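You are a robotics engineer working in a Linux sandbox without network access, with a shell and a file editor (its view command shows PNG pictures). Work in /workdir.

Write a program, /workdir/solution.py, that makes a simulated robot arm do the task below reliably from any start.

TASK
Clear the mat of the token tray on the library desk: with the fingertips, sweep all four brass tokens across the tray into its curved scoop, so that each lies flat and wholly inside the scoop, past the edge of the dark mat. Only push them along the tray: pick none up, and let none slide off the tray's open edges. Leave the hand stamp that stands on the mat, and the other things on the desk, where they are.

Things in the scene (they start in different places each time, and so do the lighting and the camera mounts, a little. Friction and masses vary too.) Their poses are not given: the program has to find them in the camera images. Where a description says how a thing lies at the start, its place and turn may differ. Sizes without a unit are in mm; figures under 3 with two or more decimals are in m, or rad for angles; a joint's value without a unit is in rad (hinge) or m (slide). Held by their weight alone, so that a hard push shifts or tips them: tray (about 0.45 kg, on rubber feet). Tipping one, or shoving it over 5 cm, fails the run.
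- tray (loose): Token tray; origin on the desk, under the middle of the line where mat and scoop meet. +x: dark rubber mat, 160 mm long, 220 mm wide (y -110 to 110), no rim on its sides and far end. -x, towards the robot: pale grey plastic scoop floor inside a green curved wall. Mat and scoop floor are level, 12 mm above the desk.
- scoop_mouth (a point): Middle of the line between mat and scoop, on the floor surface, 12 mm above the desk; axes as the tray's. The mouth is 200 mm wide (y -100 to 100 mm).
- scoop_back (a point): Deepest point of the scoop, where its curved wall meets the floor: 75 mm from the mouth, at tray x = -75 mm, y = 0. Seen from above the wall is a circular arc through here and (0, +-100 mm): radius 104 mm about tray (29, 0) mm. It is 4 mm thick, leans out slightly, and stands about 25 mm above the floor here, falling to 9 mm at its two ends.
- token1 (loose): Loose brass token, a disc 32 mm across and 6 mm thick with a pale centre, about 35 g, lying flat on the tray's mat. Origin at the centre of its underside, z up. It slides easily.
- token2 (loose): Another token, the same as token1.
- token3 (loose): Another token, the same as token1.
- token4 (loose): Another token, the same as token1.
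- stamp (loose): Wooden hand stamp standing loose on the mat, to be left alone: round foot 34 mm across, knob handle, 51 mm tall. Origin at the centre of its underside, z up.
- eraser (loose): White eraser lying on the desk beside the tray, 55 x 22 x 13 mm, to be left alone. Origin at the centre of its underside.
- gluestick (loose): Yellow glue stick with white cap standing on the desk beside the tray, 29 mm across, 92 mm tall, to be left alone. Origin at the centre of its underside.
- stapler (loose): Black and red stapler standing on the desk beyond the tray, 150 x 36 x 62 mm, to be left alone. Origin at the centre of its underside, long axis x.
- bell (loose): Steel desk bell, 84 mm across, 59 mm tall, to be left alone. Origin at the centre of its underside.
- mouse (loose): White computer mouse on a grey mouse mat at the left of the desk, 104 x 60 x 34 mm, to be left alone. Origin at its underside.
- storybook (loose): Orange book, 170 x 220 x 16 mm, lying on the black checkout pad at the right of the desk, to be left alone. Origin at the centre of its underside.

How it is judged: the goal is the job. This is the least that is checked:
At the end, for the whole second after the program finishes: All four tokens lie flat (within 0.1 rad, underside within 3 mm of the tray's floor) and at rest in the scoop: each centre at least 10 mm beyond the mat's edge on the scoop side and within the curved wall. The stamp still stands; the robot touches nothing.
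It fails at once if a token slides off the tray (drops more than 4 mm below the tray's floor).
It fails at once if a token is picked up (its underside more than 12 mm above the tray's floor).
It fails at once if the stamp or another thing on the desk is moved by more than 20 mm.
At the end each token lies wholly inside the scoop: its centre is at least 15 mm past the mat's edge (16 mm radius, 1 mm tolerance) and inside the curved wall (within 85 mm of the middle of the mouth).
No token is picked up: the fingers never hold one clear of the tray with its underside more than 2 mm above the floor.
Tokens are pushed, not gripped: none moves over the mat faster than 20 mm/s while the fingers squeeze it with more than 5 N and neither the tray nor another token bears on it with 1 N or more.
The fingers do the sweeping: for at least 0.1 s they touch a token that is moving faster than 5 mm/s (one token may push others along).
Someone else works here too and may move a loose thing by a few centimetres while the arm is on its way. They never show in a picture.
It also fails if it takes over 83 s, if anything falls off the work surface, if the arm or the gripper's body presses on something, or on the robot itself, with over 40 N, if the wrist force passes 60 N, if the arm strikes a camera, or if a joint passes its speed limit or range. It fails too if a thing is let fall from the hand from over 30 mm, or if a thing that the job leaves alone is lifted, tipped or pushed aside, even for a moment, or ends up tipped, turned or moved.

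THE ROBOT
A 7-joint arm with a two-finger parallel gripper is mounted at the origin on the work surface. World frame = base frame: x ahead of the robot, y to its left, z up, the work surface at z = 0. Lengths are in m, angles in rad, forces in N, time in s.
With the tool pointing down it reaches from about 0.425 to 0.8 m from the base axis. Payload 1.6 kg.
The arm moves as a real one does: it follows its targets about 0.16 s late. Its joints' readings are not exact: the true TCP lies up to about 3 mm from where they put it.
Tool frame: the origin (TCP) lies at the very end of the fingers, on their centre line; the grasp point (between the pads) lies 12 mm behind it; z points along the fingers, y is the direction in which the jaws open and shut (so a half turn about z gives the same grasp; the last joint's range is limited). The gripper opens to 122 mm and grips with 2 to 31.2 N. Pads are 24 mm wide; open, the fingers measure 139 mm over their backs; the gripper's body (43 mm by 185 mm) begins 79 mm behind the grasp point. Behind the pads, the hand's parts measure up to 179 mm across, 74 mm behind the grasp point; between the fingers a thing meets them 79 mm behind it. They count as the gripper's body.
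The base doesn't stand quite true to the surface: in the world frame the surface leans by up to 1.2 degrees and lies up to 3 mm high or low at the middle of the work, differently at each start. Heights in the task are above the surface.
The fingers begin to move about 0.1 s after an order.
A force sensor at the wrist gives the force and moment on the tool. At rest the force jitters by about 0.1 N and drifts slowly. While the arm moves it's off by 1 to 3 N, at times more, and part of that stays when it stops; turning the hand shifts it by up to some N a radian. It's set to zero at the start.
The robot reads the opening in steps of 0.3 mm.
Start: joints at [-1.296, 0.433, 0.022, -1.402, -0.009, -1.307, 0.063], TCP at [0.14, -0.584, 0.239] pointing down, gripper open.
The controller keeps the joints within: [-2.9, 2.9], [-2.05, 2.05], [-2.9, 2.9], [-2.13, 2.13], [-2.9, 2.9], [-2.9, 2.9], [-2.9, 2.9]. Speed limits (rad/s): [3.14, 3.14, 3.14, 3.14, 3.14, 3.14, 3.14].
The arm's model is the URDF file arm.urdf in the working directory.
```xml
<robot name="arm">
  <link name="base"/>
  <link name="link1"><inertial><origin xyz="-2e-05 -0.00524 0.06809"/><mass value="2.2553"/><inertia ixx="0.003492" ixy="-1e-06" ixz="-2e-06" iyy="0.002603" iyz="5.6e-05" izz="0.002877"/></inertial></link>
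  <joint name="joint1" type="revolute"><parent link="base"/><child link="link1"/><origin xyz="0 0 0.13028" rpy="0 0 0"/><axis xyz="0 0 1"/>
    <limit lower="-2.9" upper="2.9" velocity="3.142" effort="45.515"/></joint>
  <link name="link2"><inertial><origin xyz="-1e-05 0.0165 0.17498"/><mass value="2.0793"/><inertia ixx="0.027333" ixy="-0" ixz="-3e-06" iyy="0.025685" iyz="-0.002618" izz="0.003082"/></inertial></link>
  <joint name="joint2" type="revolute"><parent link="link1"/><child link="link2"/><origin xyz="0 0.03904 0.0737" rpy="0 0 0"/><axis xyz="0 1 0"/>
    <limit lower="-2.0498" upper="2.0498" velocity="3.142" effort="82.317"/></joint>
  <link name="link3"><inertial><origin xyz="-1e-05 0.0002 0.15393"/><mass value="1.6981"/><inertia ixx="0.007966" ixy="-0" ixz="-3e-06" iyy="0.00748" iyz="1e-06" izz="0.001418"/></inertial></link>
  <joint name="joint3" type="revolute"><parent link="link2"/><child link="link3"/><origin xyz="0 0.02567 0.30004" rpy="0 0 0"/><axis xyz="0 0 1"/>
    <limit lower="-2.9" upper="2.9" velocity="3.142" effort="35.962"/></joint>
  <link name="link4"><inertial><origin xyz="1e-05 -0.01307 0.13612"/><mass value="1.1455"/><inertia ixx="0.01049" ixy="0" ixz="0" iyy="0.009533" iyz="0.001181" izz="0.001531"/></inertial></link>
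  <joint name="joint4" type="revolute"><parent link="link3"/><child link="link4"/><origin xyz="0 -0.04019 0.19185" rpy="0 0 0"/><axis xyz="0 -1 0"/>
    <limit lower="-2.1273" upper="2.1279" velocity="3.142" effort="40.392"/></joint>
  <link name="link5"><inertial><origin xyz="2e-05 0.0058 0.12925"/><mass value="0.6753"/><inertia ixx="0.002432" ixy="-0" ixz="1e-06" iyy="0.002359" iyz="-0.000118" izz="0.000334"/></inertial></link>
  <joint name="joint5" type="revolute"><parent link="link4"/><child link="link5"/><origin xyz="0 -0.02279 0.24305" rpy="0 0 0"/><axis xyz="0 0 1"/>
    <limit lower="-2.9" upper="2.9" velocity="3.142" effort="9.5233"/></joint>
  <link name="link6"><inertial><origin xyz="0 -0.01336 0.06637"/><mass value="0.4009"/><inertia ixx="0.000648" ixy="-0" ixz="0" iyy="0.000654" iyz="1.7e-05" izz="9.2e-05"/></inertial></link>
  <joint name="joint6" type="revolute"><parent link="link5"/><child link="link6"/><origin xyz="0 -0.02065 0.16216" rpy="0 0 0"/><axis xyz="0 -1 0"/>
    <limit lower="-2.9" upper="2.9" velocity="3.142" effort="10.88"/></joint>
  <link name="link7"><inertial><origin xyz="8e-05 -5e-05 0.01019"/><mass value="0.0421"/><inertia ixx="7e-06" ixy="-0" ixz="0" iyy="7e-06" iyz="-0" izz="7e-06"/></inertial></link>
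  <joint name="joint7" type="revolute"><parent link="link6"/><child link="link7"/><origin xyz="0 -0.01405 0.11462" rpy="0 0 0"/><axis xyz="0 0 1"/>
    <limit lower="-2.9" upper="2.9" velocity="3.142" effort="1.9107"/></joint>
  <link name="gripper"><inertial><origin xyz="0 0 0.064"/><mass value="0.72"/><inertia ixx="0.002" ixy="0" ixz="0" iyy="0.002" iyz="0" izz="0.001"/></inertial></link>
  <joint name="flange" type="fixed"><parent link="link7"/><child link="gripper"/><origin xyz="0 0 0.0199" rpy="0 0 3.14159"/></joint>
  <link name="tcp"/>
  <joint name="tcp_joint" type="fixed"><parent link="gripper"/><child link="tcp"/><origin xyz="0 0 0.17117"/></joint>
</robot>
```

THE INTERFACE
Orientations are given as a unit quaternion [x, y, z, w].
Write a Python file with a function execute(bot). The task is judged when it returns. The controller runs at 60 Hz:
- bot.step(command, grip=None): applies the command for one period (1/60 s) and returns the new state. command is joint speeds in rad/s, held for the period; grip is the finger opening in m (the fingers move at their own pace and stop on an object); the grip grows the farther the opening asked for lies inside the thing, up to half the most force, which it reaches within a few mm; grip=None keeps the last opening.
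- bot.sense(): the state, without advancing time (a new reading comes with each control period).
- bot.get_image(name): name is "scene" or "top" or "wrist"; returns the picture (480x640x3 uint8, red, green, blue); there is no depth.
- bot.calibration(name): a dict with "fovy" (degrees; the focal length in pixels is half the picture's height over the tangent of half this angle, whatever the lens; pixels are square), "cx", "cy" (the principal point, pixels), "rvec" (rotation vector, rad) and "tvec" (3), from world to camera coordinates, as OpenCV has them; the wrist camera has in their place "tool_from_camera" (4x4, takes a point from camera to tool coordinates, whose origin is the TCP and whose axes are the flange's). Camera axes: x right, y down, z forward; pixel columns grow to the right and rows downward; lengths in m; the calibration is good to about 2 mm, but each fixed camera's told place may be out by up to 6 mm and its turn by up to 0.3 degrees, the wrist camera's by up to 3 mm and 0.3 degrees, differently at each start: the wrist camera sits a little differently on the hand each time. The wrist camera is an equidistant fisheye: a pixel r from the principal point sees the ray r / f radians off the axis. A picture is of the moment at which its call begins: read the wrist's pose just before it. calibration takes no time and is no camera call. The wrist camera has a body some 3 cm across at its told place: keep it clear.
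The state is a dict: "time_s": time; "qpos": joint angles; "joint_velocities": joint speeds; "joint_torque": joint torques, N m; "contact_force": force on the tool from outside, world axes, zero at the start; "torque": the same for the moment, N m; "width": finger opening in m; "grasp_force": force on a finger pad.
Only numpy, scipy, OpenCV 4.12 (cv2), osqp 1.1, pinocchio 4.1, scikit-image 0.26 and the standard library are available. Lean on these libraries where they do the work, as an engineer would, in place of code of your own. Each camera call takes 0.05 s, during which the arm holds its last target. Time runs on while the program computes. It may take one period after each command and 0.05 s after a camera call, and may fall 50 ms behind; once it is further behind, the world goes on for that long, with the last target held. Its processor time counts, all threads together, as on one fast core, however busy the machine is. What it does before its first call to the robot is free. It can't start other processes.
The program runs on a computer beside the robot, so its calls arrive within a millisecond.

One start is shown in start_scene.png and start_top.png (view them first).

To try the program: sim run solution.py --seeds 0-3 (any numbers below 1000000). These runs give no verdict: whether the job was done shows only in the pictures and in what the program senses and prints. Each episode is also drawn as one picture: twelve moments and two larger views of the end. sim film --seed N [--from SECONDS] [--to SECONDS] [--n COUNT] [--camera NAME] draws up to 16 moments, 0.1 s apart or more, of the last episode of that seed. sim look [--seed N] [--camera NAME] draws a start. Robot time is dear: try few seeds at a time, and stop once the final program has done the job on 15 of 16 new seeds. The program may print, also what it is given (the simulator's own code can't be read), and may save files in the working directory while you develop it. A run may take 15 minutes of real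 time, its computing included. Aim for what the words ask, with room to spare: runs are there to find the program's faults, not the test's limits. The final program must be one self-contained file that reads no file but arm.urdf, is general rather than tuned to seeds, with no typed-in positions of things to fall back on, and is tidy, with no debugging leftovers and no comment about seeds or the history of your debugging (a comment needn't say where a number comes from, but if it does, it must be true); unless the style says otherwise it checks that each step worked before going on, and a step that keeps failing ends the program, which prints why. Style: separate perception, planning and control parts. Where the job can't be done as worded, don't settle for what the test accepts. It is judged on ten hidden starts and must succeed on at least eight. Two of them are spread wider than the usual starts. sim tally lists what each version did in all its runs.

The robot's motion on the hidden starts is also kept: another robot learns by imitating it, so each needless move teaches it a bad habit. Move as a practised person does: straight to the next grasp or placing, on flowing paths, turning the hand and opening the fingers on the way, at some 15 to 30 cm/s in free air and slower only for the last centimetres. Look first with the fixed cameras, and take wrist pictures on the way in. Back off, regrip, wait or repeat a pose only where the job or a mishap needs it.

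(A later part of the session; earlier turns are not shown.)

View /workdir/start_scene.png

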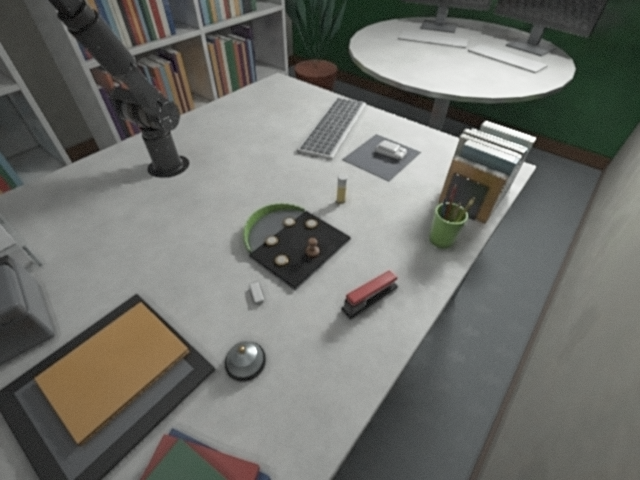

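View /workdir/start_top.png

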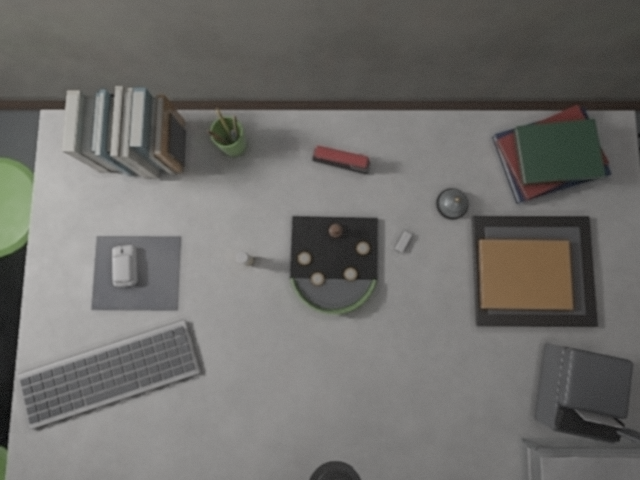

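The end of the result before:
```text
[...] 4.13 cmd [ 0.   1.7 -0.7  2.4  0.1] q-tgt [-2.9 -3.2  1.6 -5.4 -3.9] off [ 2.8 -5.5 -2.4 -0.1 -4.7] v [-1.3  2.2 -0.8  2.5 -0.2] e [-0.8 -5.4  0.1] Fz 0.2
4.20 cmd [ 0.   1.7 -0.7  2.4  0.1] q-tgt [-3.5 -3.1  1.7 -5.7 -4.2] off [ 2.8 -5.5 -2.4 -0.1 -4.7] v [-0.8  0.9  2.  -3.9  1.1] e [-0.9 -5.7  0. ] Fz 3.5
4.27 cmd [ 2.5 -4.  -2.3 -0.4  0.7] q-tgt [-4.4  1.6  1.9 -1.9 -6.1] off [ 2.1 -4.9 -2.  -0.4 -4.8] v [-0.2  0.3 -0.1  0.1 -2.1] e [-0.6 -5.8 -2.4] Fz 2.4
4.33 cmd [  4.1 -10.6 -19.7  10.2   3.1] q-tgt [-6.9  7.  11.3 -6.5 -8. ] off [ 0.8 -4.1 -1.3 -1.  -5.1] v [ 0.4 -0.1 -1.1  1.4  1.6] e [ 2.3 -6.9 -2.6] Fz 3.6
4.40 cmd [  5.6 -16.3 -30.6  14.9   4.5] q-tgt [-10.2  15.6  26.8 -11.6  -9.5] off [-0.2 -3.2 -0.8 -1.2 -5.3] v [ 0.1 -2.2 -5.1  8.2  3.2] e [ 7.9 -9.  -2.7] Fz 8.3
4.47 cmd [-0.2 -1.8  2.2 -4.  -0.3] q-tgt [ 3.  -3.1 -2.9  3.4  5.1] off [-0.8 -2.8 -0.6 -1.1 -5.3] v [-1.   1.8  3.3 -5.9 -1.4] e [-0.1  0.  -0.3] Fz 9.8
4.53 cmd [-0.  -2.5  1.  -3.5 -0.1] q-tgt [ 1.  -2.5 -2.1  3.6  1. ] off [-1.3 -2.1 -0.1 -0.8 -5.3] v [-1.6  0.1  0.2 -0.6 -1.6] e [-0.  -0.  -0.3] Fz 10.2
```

```bash
cd /workdir; cat > ex2.py <<'E'
import numpy as np, pickle
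def execute(bot):
    q=np.array(bot.sense()['qpos']); log=[]
    def to(qq):
        nonlocal q
        s=bot.step((qq-q)*60,0.02); q=qq.copy(); log.append((q,s))
    def go(q1,T):
        q0=q.copy(); n=int(T*60)
        for i in range(1,n+1): u=i/n; to(q0+(q1-q0)*(3*u*u-2*u**3))
    def ramp(d,T):
        q0=q.copy(); n=max(1,int(T*60))
        for i in range(1,n+1): to(q0+d*i/n)
    go(np.array([0,.5,.02,-1.5,0,-1.14,.06]),2); ramp(0*q,1)
    a=np.array([1,1,0,1,0,1,1.])
    for d in (.02,.02,-.02,-.02,.004,-.004): ramp(a*d,0); ramp(0*q,.9)
    for v,T in ((.02,1.2),(-.02,1.2),(.15,.8),(-.15,.8),(.06,1),(-.06,1)): ramp(a*v*T,T)
    ramp(0*q,1)
    pickle.dump(log,open('d/ex2_%d.pkl'%(bot.calibration('top')['cx']*1e3%1000),'wb'))
E
sim run ex2.py --seeds 2-3; ls d; cat > plot.py <<'E'
import numpy as np,cv2
def plot(t,ys,W=1900,H=260,title=''):
    im=np.full((H,W,3),255,np.uint8); lo=min(y.min() for y in ys); hi=max(y.max() for y in ys)+1e-9
    X=lambda t_:(t_-t[0])/(t[-1]-t[0])*(W-1); Y=lambda y:(hi-y)/(hi-lo)*(H-11)+5
    for k in np.arange(np.ceil(t[0]),t[-1]): cv2.line(im,(int(X(k)),0),(int(X(k)),H),(220,220,220)); cv2.putText(im,'%d'%k,(int(X(k)),H-2),0,.35,(0,0,0))
    st=10**np.floor(np.log10((hi-lo)/2))
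    for k in np.arange(np.ceil(lo/st),hi/st): cv2.line(im,(0,int(Y(k*st))),(W,int(Y(k*st))),(220,220,220)); cv2.putText(im,'%g'%round(k*st,6),(0,int(Y(k*st))),0,.35,(0,0,0))
    for y,c in zip(ys,[(200,0,0),(0,0,220),(0,150,0),(0,0,0)]): cv2.polylines(im,[(np.c_[X(t),Y(y)]*16).astype(np.int32)],False,c,1,cv2.LINE_AA,4)
    cv2.putText(im,title,(60,14),0,.5,(0,0,0)); return im
E
cat > an3.py <<'E'
import pickle,glob,numpy as np,cv2,ex1,pinocchio as pin
from plot import plot
log=pickle.load(open(sorted(glob.glob('d/ex2_*'))[0],'rb'))[150:]
t=np.array([s['time_s'] for q,s in log]);Q=np.array([q for q,s in log]);M=np.array([s['qpos'] for q,s in log]);T=np.array([s['joint_torque']-pin.computeGeneralizedGravity(ex1.m,ex1.d,s['qpos']) for q,s in log])
o=[]
for j in (0,1,3,5): o+=[plot(t,[1e3*(Q[:,j]-Q[20,j]).clip(-20,60),1e3*(M[:,j]-M[20,j]).clip(-20,60)],title=str(j)),plot(t,[T[:,j]],H=130)]
cv2.imwrite('m.png',np.vstack(o))
np.set_printoptions(precision=2,suppress=True,linewidth=220)
for i in list(range(28,50))+list(range(82,105))+list(range(138,165)): print(i,1e3*(Q[i,1]-Q[20,1]).round(4),1e3*(M[i]-M[20])[[0,1,3,5]],T[i,[0,1,3,5]])
E
python3 an3.py
```

View /workdir/m.png

```text
seed 2: ran (16.8 s)
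  peaks (forces smoothed over 0.04 s; joint_speed as a share of its limit): {'wrist_N': 1.89, 'joint_speed': 0.32}
seed 3: ran (16.8 s)
  peaks (forces smoothed over 0.04 s; joint_speed as a share of its limit): {'wrist_N': 1.82, 'joint_speed': 0.32}
seed 2 drawn, picture: /workdir/pics/film_4_2.png
seed 3 drawn, picture: /workdir/pics/film_4_3.png
2 run
ex1.pkl
ex2_898.pkl
p
r24898308.pkl
28 0.0 [ 0.65 -0.01 -0.04  0.  ] [ 1.56  6.69 -2.42  0.23]
29 0.0 [ 0.68 -0.   -0.05  0.  ] [ 1.57  6.68 -2.42  0.22]
30 20.0 [ 0.71 -0.01 -0.05  0.  ] [ 1.61  6.67 -2.42  0.22]
31 20.0 [ 0.81  0.03 -0.02  0.05] [ 1.85  7.67 -0.84  0.32]
32 20.0 [1.04 0.35 0.16 0.04] [1.82 8.95 0.99 0.31]
33 20.0 [ 1.32  1.24  0.65 -0.34] [1.8  9.74 1.39 0.33]
34 20.0 [ 1.62  2.82  1.33 -0.87] [1.81 9.41 1.53 0.32]
35 20.0 [ 1.89  4.93  2.07 -0.97] [1.78 8.2  1.88 0.58]
36 20.0 [2.22 7.2  2.42 1.87] [1.78 6.93 2.79 0.37]
37 20.0 [2.64 9.55 3.15 4.92] [1.78 5.62 3.04 0.27]
38 20.0 [ 3.39 11.68  4.17  7.82] [2.82 4.7  2.93 0.27]
39 20.0 [ 4.52 13.33  5.06 11.26] [3.16 4.64 3.14 0.27]
40 20.0 [ 5.8  14.52  6.09 14.72] [3.04 5.17 3.12 0.25]
41 20.0 [ 7.11 15.42  7.5  17.26] [2.78 5.8  2.7  0.08]
42 20.0 [ 8.75 16.2   9.3  17.61] [2.   6.11 1.9  0.18]
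43 20.0 [10.59 16.76 10.67 18.22] [1.57 6.53 1.84 0.17]
44 20.0 [12.52 17.21 11.75 18.75] [1.57 6.85 1.98 0.15]
45 20.0 [14.48 17.64 12.75 18.71] [1.58 6.92 1.96 0.25]
46 20.0 [16.37 18.   13.52 19.09] [1.58 6.92 2.1  0.22]
47 20.0 [18.18 18.37 14.21 19.39] [1.57 6.83 2.13 0.22]
48 20.0 [20.06 18.7  14.84 19.59] [1.58 6.67 2.13 0.23]
49 20.0 [21.93 18.96 15.34 19.82] [1.57 6.61 2.19 0.21]
82 20.0 [19.88 19.59 19.75 20.23] [1.27 7.42 2.2  0.13]
83 20.0 [20.14 19.61 19.78 20.23] [1.31 7.44 2.2  0.12]
84 20.0 [20.4  19.61 19.78 20.24] [1.34 7.47 2.22 0.11]
85 40.0 [20.59 19.6  19.78 20.21] [1.35 7.48 2.23 0.1 ]
86 40.0 [20.84 19.67 19.9  20.03] [1.78 7.92 2.59 0.3 ]
87 40.0 [21.32 20.19 20.83 18.34] [1.82 8.94 2.67 0.3 ]
88 40.0 [21.77 21.44 22.87 14.48] [1.8  9.16 1.89 0.68]
89 40.0 [22.16 22.98 24.33 15.9 ] [1.8  9.11 2.32 0.85]
90 40.0 [22.91 25.01 25.84 20.74] [3.19 8.41 2.64 0.23]
91 40.0 [24.19 27.52 28.13 23.82] [3.48 6.6  1.77 0.23]
92 40.0 [25.59 29.73 29.77 28.08] [3.44 5.63 1.91 0.22]
93 40.0 [27.1  31.46 30.71 33.65] [3.15 5.68 2.62 0.16]
94 40.0 [29.02 33.06 32.13 35.83] [ 2.2   5.6   2.3  -0.09]
95 40.0 [31.34 34.46 33.72 35.38] [1.58 5.46 1.69 0.25]
96 40.0 [33.64 35.3  34.33 36.62] [1.58 6.18 2.38 0.13]
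97 40.0 [35.98 36.04 35.11 36.66] [1.57 6.63 2.38 0.24]
98 40.0 [38.28 36.72 35.95 36.32] [1.57 6.76 2.17 0.24]
99 40.0 [40.52 37.31 36.65 36.36] [1.57 6.8  2.12 0.25]
100 40.0 [42.72 37.82 37.17 36.78] [1.57 6.82 2.2  0.25]
101 40.0 [44.85 38.25 37.58 37.31] [0.87 6.77 2.26 0.22]
102 40.0 [46.21 38.57 37.93 37.71] [-0.25  6.89  2.27  0.22]
103 40.0 [47.02 38.82 38.31 38.15] [-0.56  6.94  2.18  0.21]
104 40.0 [47.62 39.08 38.6  38.51] [-0.68  6.85  2.2   0.21]
138 40.0 [45.4  39.77 39.78 38.72] [-0.7   6.98  2.39  0.25]
139 40.0 [45.75 39.79 39.78 38.87] [-0.69  6.98  2.38  0.24]
140 20.0 [46.06 39.8  39.78 38.96] [-0.7   6.98  2.39  0.24]
141 20.0 [46.41 39.81 39.76 38.95] [-1.86  1.92  0.79 -0.15]
142 20.0 [46.44 39.78 39.72 38.74] [-3.18 -3.35 -1.04 -0.38]
143 20.0 [45.85 39.75 39.85 38.03] [-4.1  -7.3  -2.58 -0.36]
144 20.0 [44.83 39.69 39.82 37.37] [-4.56 -8.05 -2.87 -0.38]
145 20.0 [43.57 39.41 39.03 38.2 ] [-4.78 -8.72 -2.82 -0.37]
146 20.0 [41.64 38.79 37.58 40.16] [-4.05 -8.72 -2.37 -0.71]
147 20.0 [39.2  38.17 36.72 38.02] [-2.67 -9.11 -2.78 -0.66]
148 20.0 [36.77 37.3  35.48 34.82] [-1.61 -8.9  -2.81 -0.33]
149 20.0 [34.09 36.07 33.56 32.8 ] [-1.57 -7.77 -2.1  -0.32]
150 20.0 [31.08 34.93 32.2  29.7 ] [-1.57 -7.28 -2.12 -0.31]
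151 20.0 [28.09 33.94 31.27 25.67] [-1.58 -7.43 -2.5  -0.32]
152 20.0 [25.54 33.01 30.25 22.2 ] [-1.56 -7.59 -2.54 -0.24]
153 20.0 [22.98 31.97 28.77 21.1 ] [-1.57 -7.21 -2.05 -0.13]
154 20.0 [20.18 31.02 27.58 21.07] [-1.16 -7.   -1.88 -0.25]
155 20.0 [18.26 30.38 27.07 20.72] [ 0.33 -7.78 -2.37 -0.24]
156 20.0 [17.45 29.79 26.46 21.18] [ 0.26 -8.24 -2.45 -0.35]
157 20.0 [17.31 29.13 25.8  22.17] [-0.58 -8.25 -2.42 -0.33]
158 20.0 [16.68 28.27 24.99 22.59] [-0.38 -7.45 -2.16 -0.33]
159 20.0 [16.21 27.52 24.64 21.98] [-0.28 -7.23 -2.41 -0.3 ]
160 20.0 [16.02 26.82 24.32 21.17] [-0.4  -7.15 -2.54 -0.3 ]
161 20.0 [15.94 26.14 23.9  20.53] [-0.54 -7.   -2.49 -0.3 ]
162 20.0 [15.89 25.5  23.52 19.87] [-0.6  -6.95 -2.46 -0.3 ]
163 20.0 [16.27 25.02 23.24 19.19] [-0.52 -7.15 -2.52 -0.31]
164 20.0 [17.53 24.66 22.92 19.28] [-0.29 -7.67 -2.51 -0.32]
```

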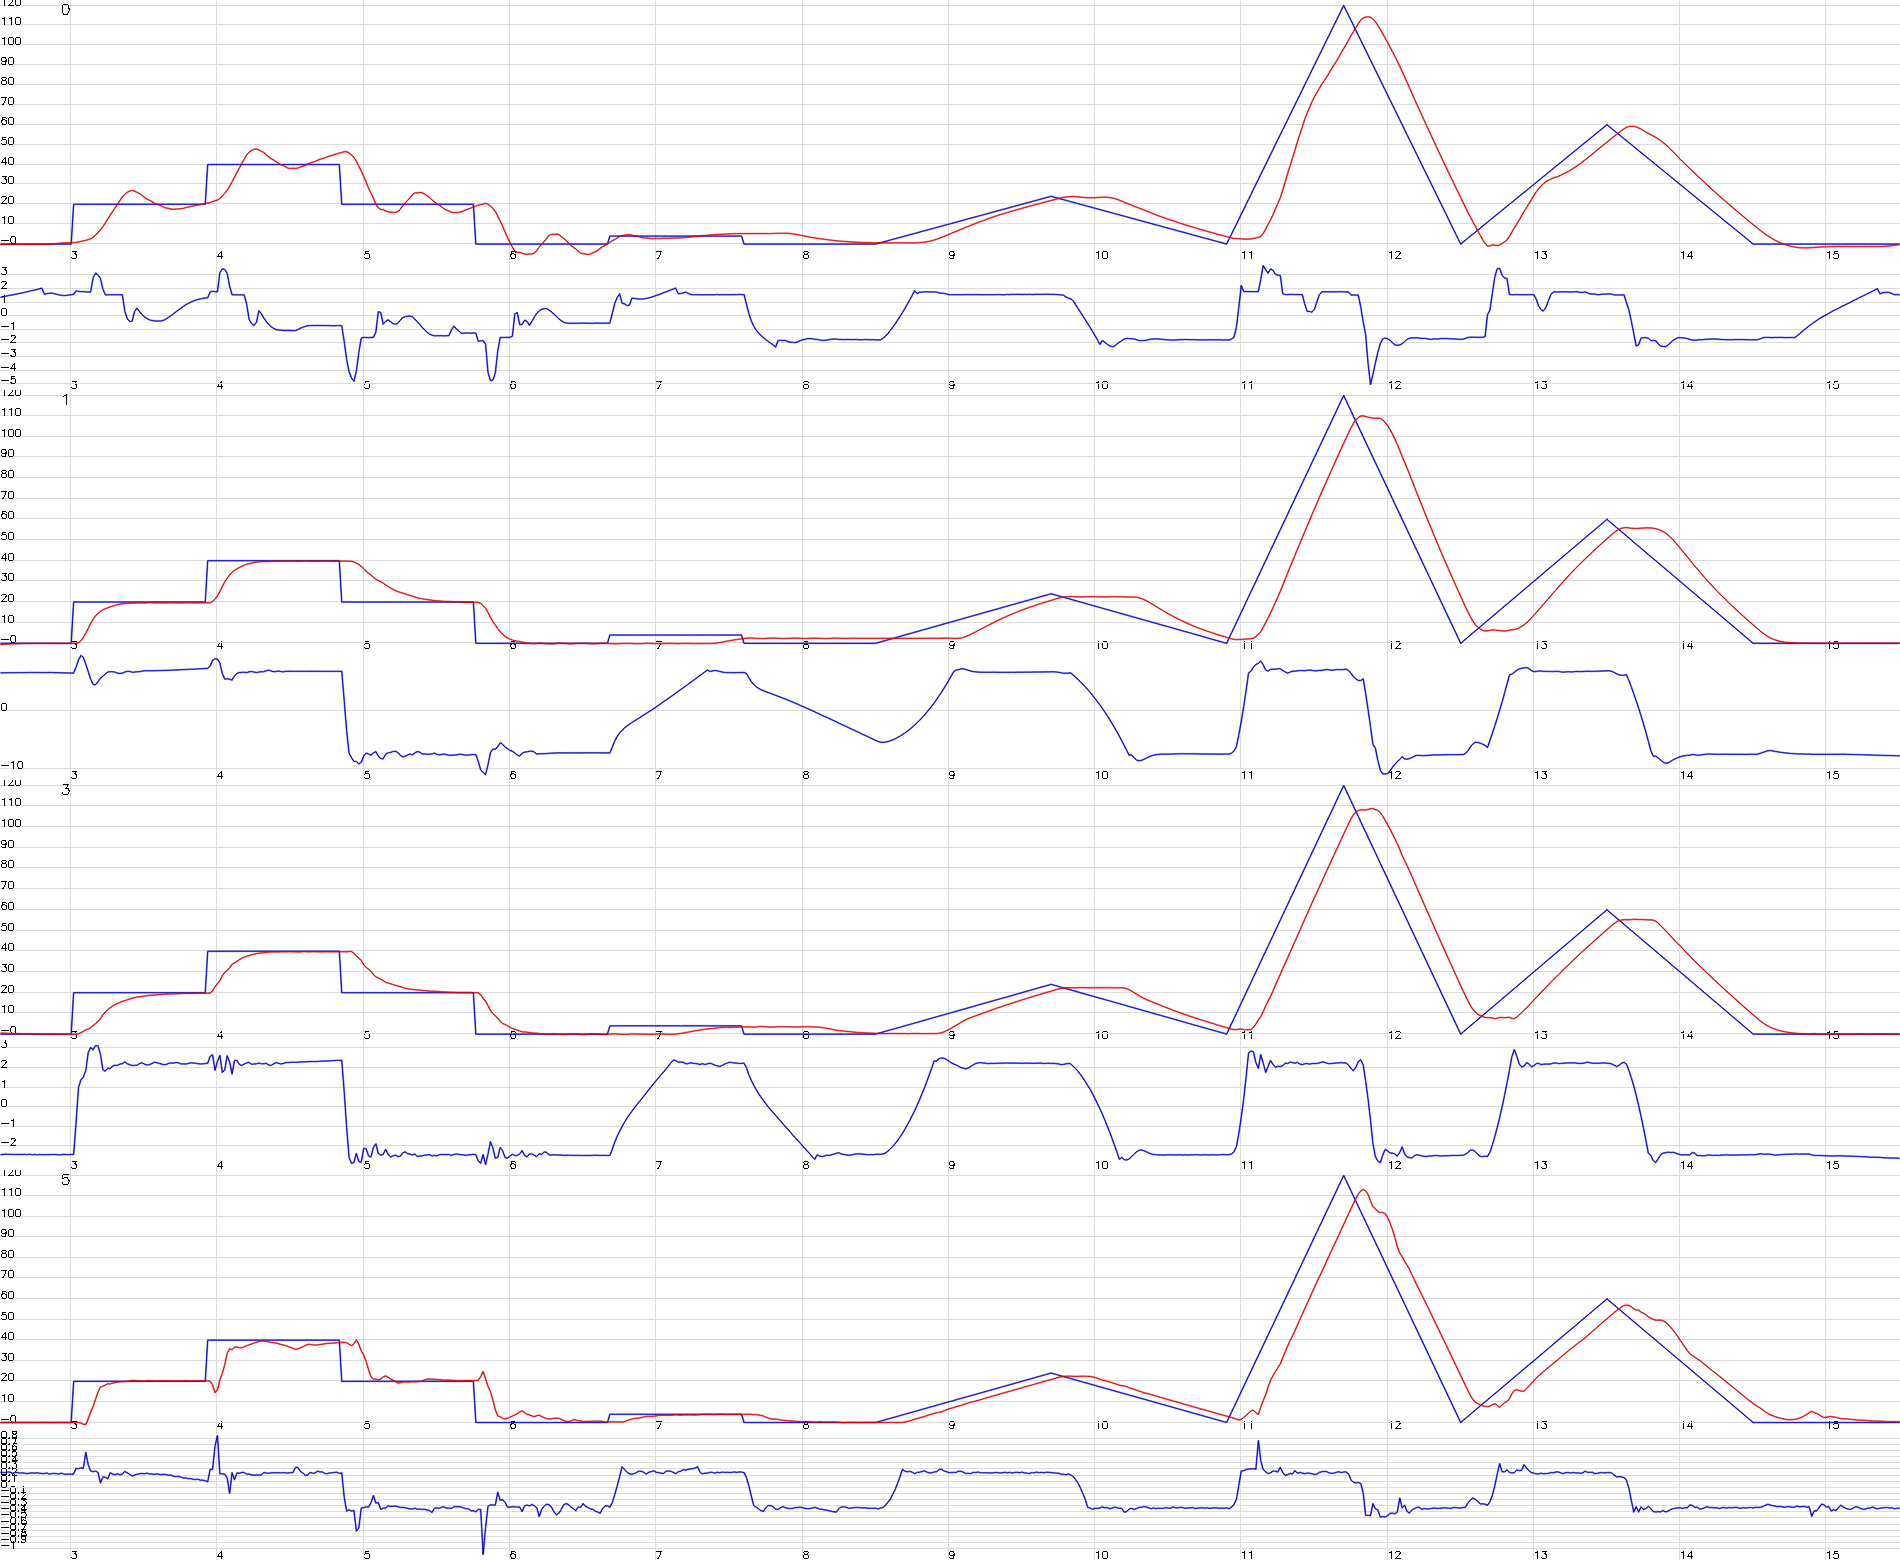

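```bash
cd /workdir; cat > an4.py <<'E'
import pickle,glob,numpy as np,cv2,ex1,pinocchio as pin
from plot import plot
from scipy import signal
from scipy.optimize import least_squares
np.set_printoptions(precision=3,suppress=True,linewidth=220)
def load(log):
    t=np.array([s['time_s'] for q,s in log]);Q=np.array([q for q,s in log]);M=np.array([s['qpos'] for q,s in log]);V=np.array([s['joint_velocities'] for q,s in log]);T=np.array([s['joint_torque']-pin.computeGeneralizedGravity(ex1.m,ex1.d,s['qpos']) for q,s in log]);return t,Q,M,V,T
o=[]
for log in (pickle.load(open('d/ex2_898.pkl','rb')),pickle.load(open('d/ex1.pkl','rb'))[1]):
  t,Q,M,V,T=load(log)
  tt=np.arange(t[0]-1/60,t[-1]+.01,1/600)
  for j in (1,3,5):
    idx=np.clip(np.searchsorted(t,tt+1/60-1e-6,side='right')-1,0,None)
    def res(p,ret=False):
        u=np.interp(tt-p[0],t,Q[:,j]-Q[0,j])
        a=np.exp(-1/600/p[1]); u=signal.lfilter([1-a],[1,-a],u)
        a=np.exp(-1/600/p[2]); u=signal.lfilter([1-a],[1,-a],u)
        du=np.interp(t,tt,np.gradient(u,tt)); e=np.interp(t,tt,u)+Q[0,j]-M[:,j]
        I=np.r_[0,np.cumsum((e[1:]+e[:-1])/2*np.diff(t))]
        A=np.c_[e,I,du,-V[:,j],t*0+1,t]; hp=lambda x:signal.lfilter([1,-1],[1,-.97],x-x[0],axis=0)
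        c=np.linalg.lstsq(hp(A)[100:],hp(T[:,j])[100:],rcond=None)[0]
        return (c,A@c) if ret else (hp(A)@c-hp(T[:,j]))[100:]
    r=min((least_squares(res,x,bounds=([-.02,1e-3,1e-3],[1,1,1]),x_scale=.01) for x in([.01,.12,.02],[0.01,.04,.01])),key=lambda r:r.cost);c,y=res(r.x,True);print(j,r.x,c,r.fun.std(),'F',np.median(T[V[:,j]>.03,j]),np.median(T[V[:,j]<-.03,j]))
    o.append(plot(t,[T[:,j],y-np.mean(y-T[:,j])],H=200))
cv2.imwrite('m.png',np.vstack(o))
E
python3 an4.py
```

View /workdir/m.png

```text
1 [0.011 0.048 0.048] [ 909.74  1299.339   22.79    33.116    0.      -1.225] 2.2892554528036357 F 6.81338816199616 -7.521306476830894
3 [-0.011  0.064  0.064] [486.854 571.025  -2.591   5.736   0.      0.244] 0.8909549924639029 F 2.2231879276449606 -2.483743079152438
5 [-0.02   0.059  0.059] [49.831 26.529 -0.263  0.134  0.    -0.108] 0.1593614089577273 F 0.2278588708912258 -0.3250653485912538
1 [0.021 0.087 0.043] [1162.769 4479.755   85.443   88.128    0.      -0.563] 0.21231150448138447 F 7.470496390790524 -6.7665914795910655
3 [0.007 0.075 0.075] [ 533.705 2293.929   25.923   25.636    0.       0.423] 0.1801661960729343 F 2.319564331042274 -2.333743286461798
5 [0.045 0.104 0.001] [-6.316 60.704  0.107 -0.488  0.    -0.103] 0.13925711430231213 F 0.2750424093512642 -0.30592881920262743
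```

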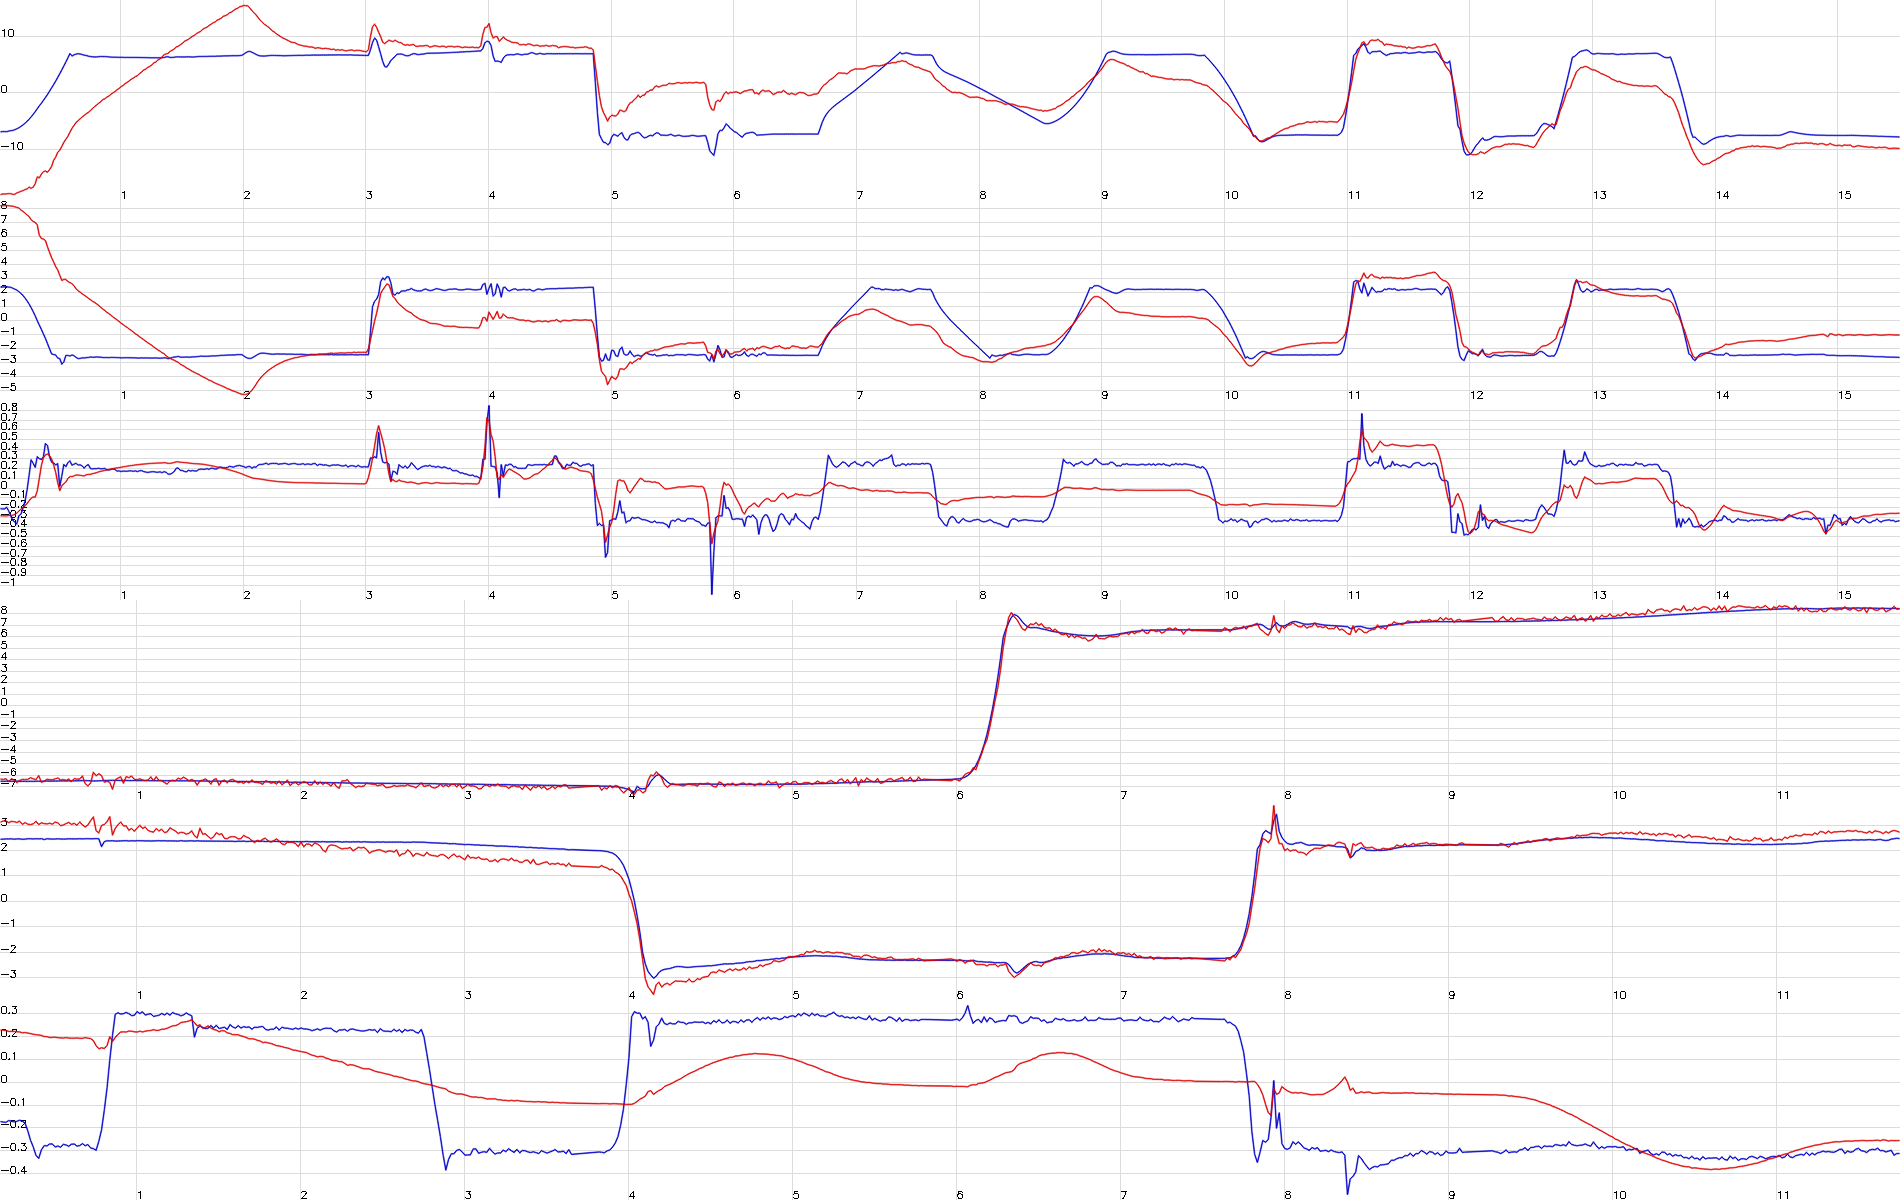

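```bash
cd /workdir; python3 - <<'E'
s=open('an4.py').read()
s=s.replace("A=np.c_[e,I,du,-V[:,j],t*0+1,t]","A=np.c_[e,I,du,-V[:,j],-M[:,j],t]").replace("[.01,.12,.02],[0.01,.04,.01]","[.0,.02,.02],[0.01,.01,.005]").replace("(1,3,5)","(1,3)")
open('an4.py','w').write(s)
E
python3 an4.py
```

View /workdir/m.png

```text
1 [0.012 0.05  0.05 ] [ 916.977 1296.677   26.02    32.922   -5.979   -1.223] 2.2892110474931346 F 6.81338816199616 -7.521306476830894
3 [-0.018  0.065  0.064] [482.274 572.835  -5.732   5.809   4.092   0.245] 0.8909159770199281 F 2.2231879276449606 -2.483743079152438
1 [0.03  0.003 0.003] [ 669.882 4439.424   -8.57    81.807  515.209   -0.559] 0.2211337562397331 F 7.470496390790524 -6.7665914795910655
3 [-0.02   0.054  0.054] [ 375.025 2286.704    0.166   24.664  156.483    0.42 ] 0.17893892058130506 F 2.319564331042274 -2.333743286461798
```

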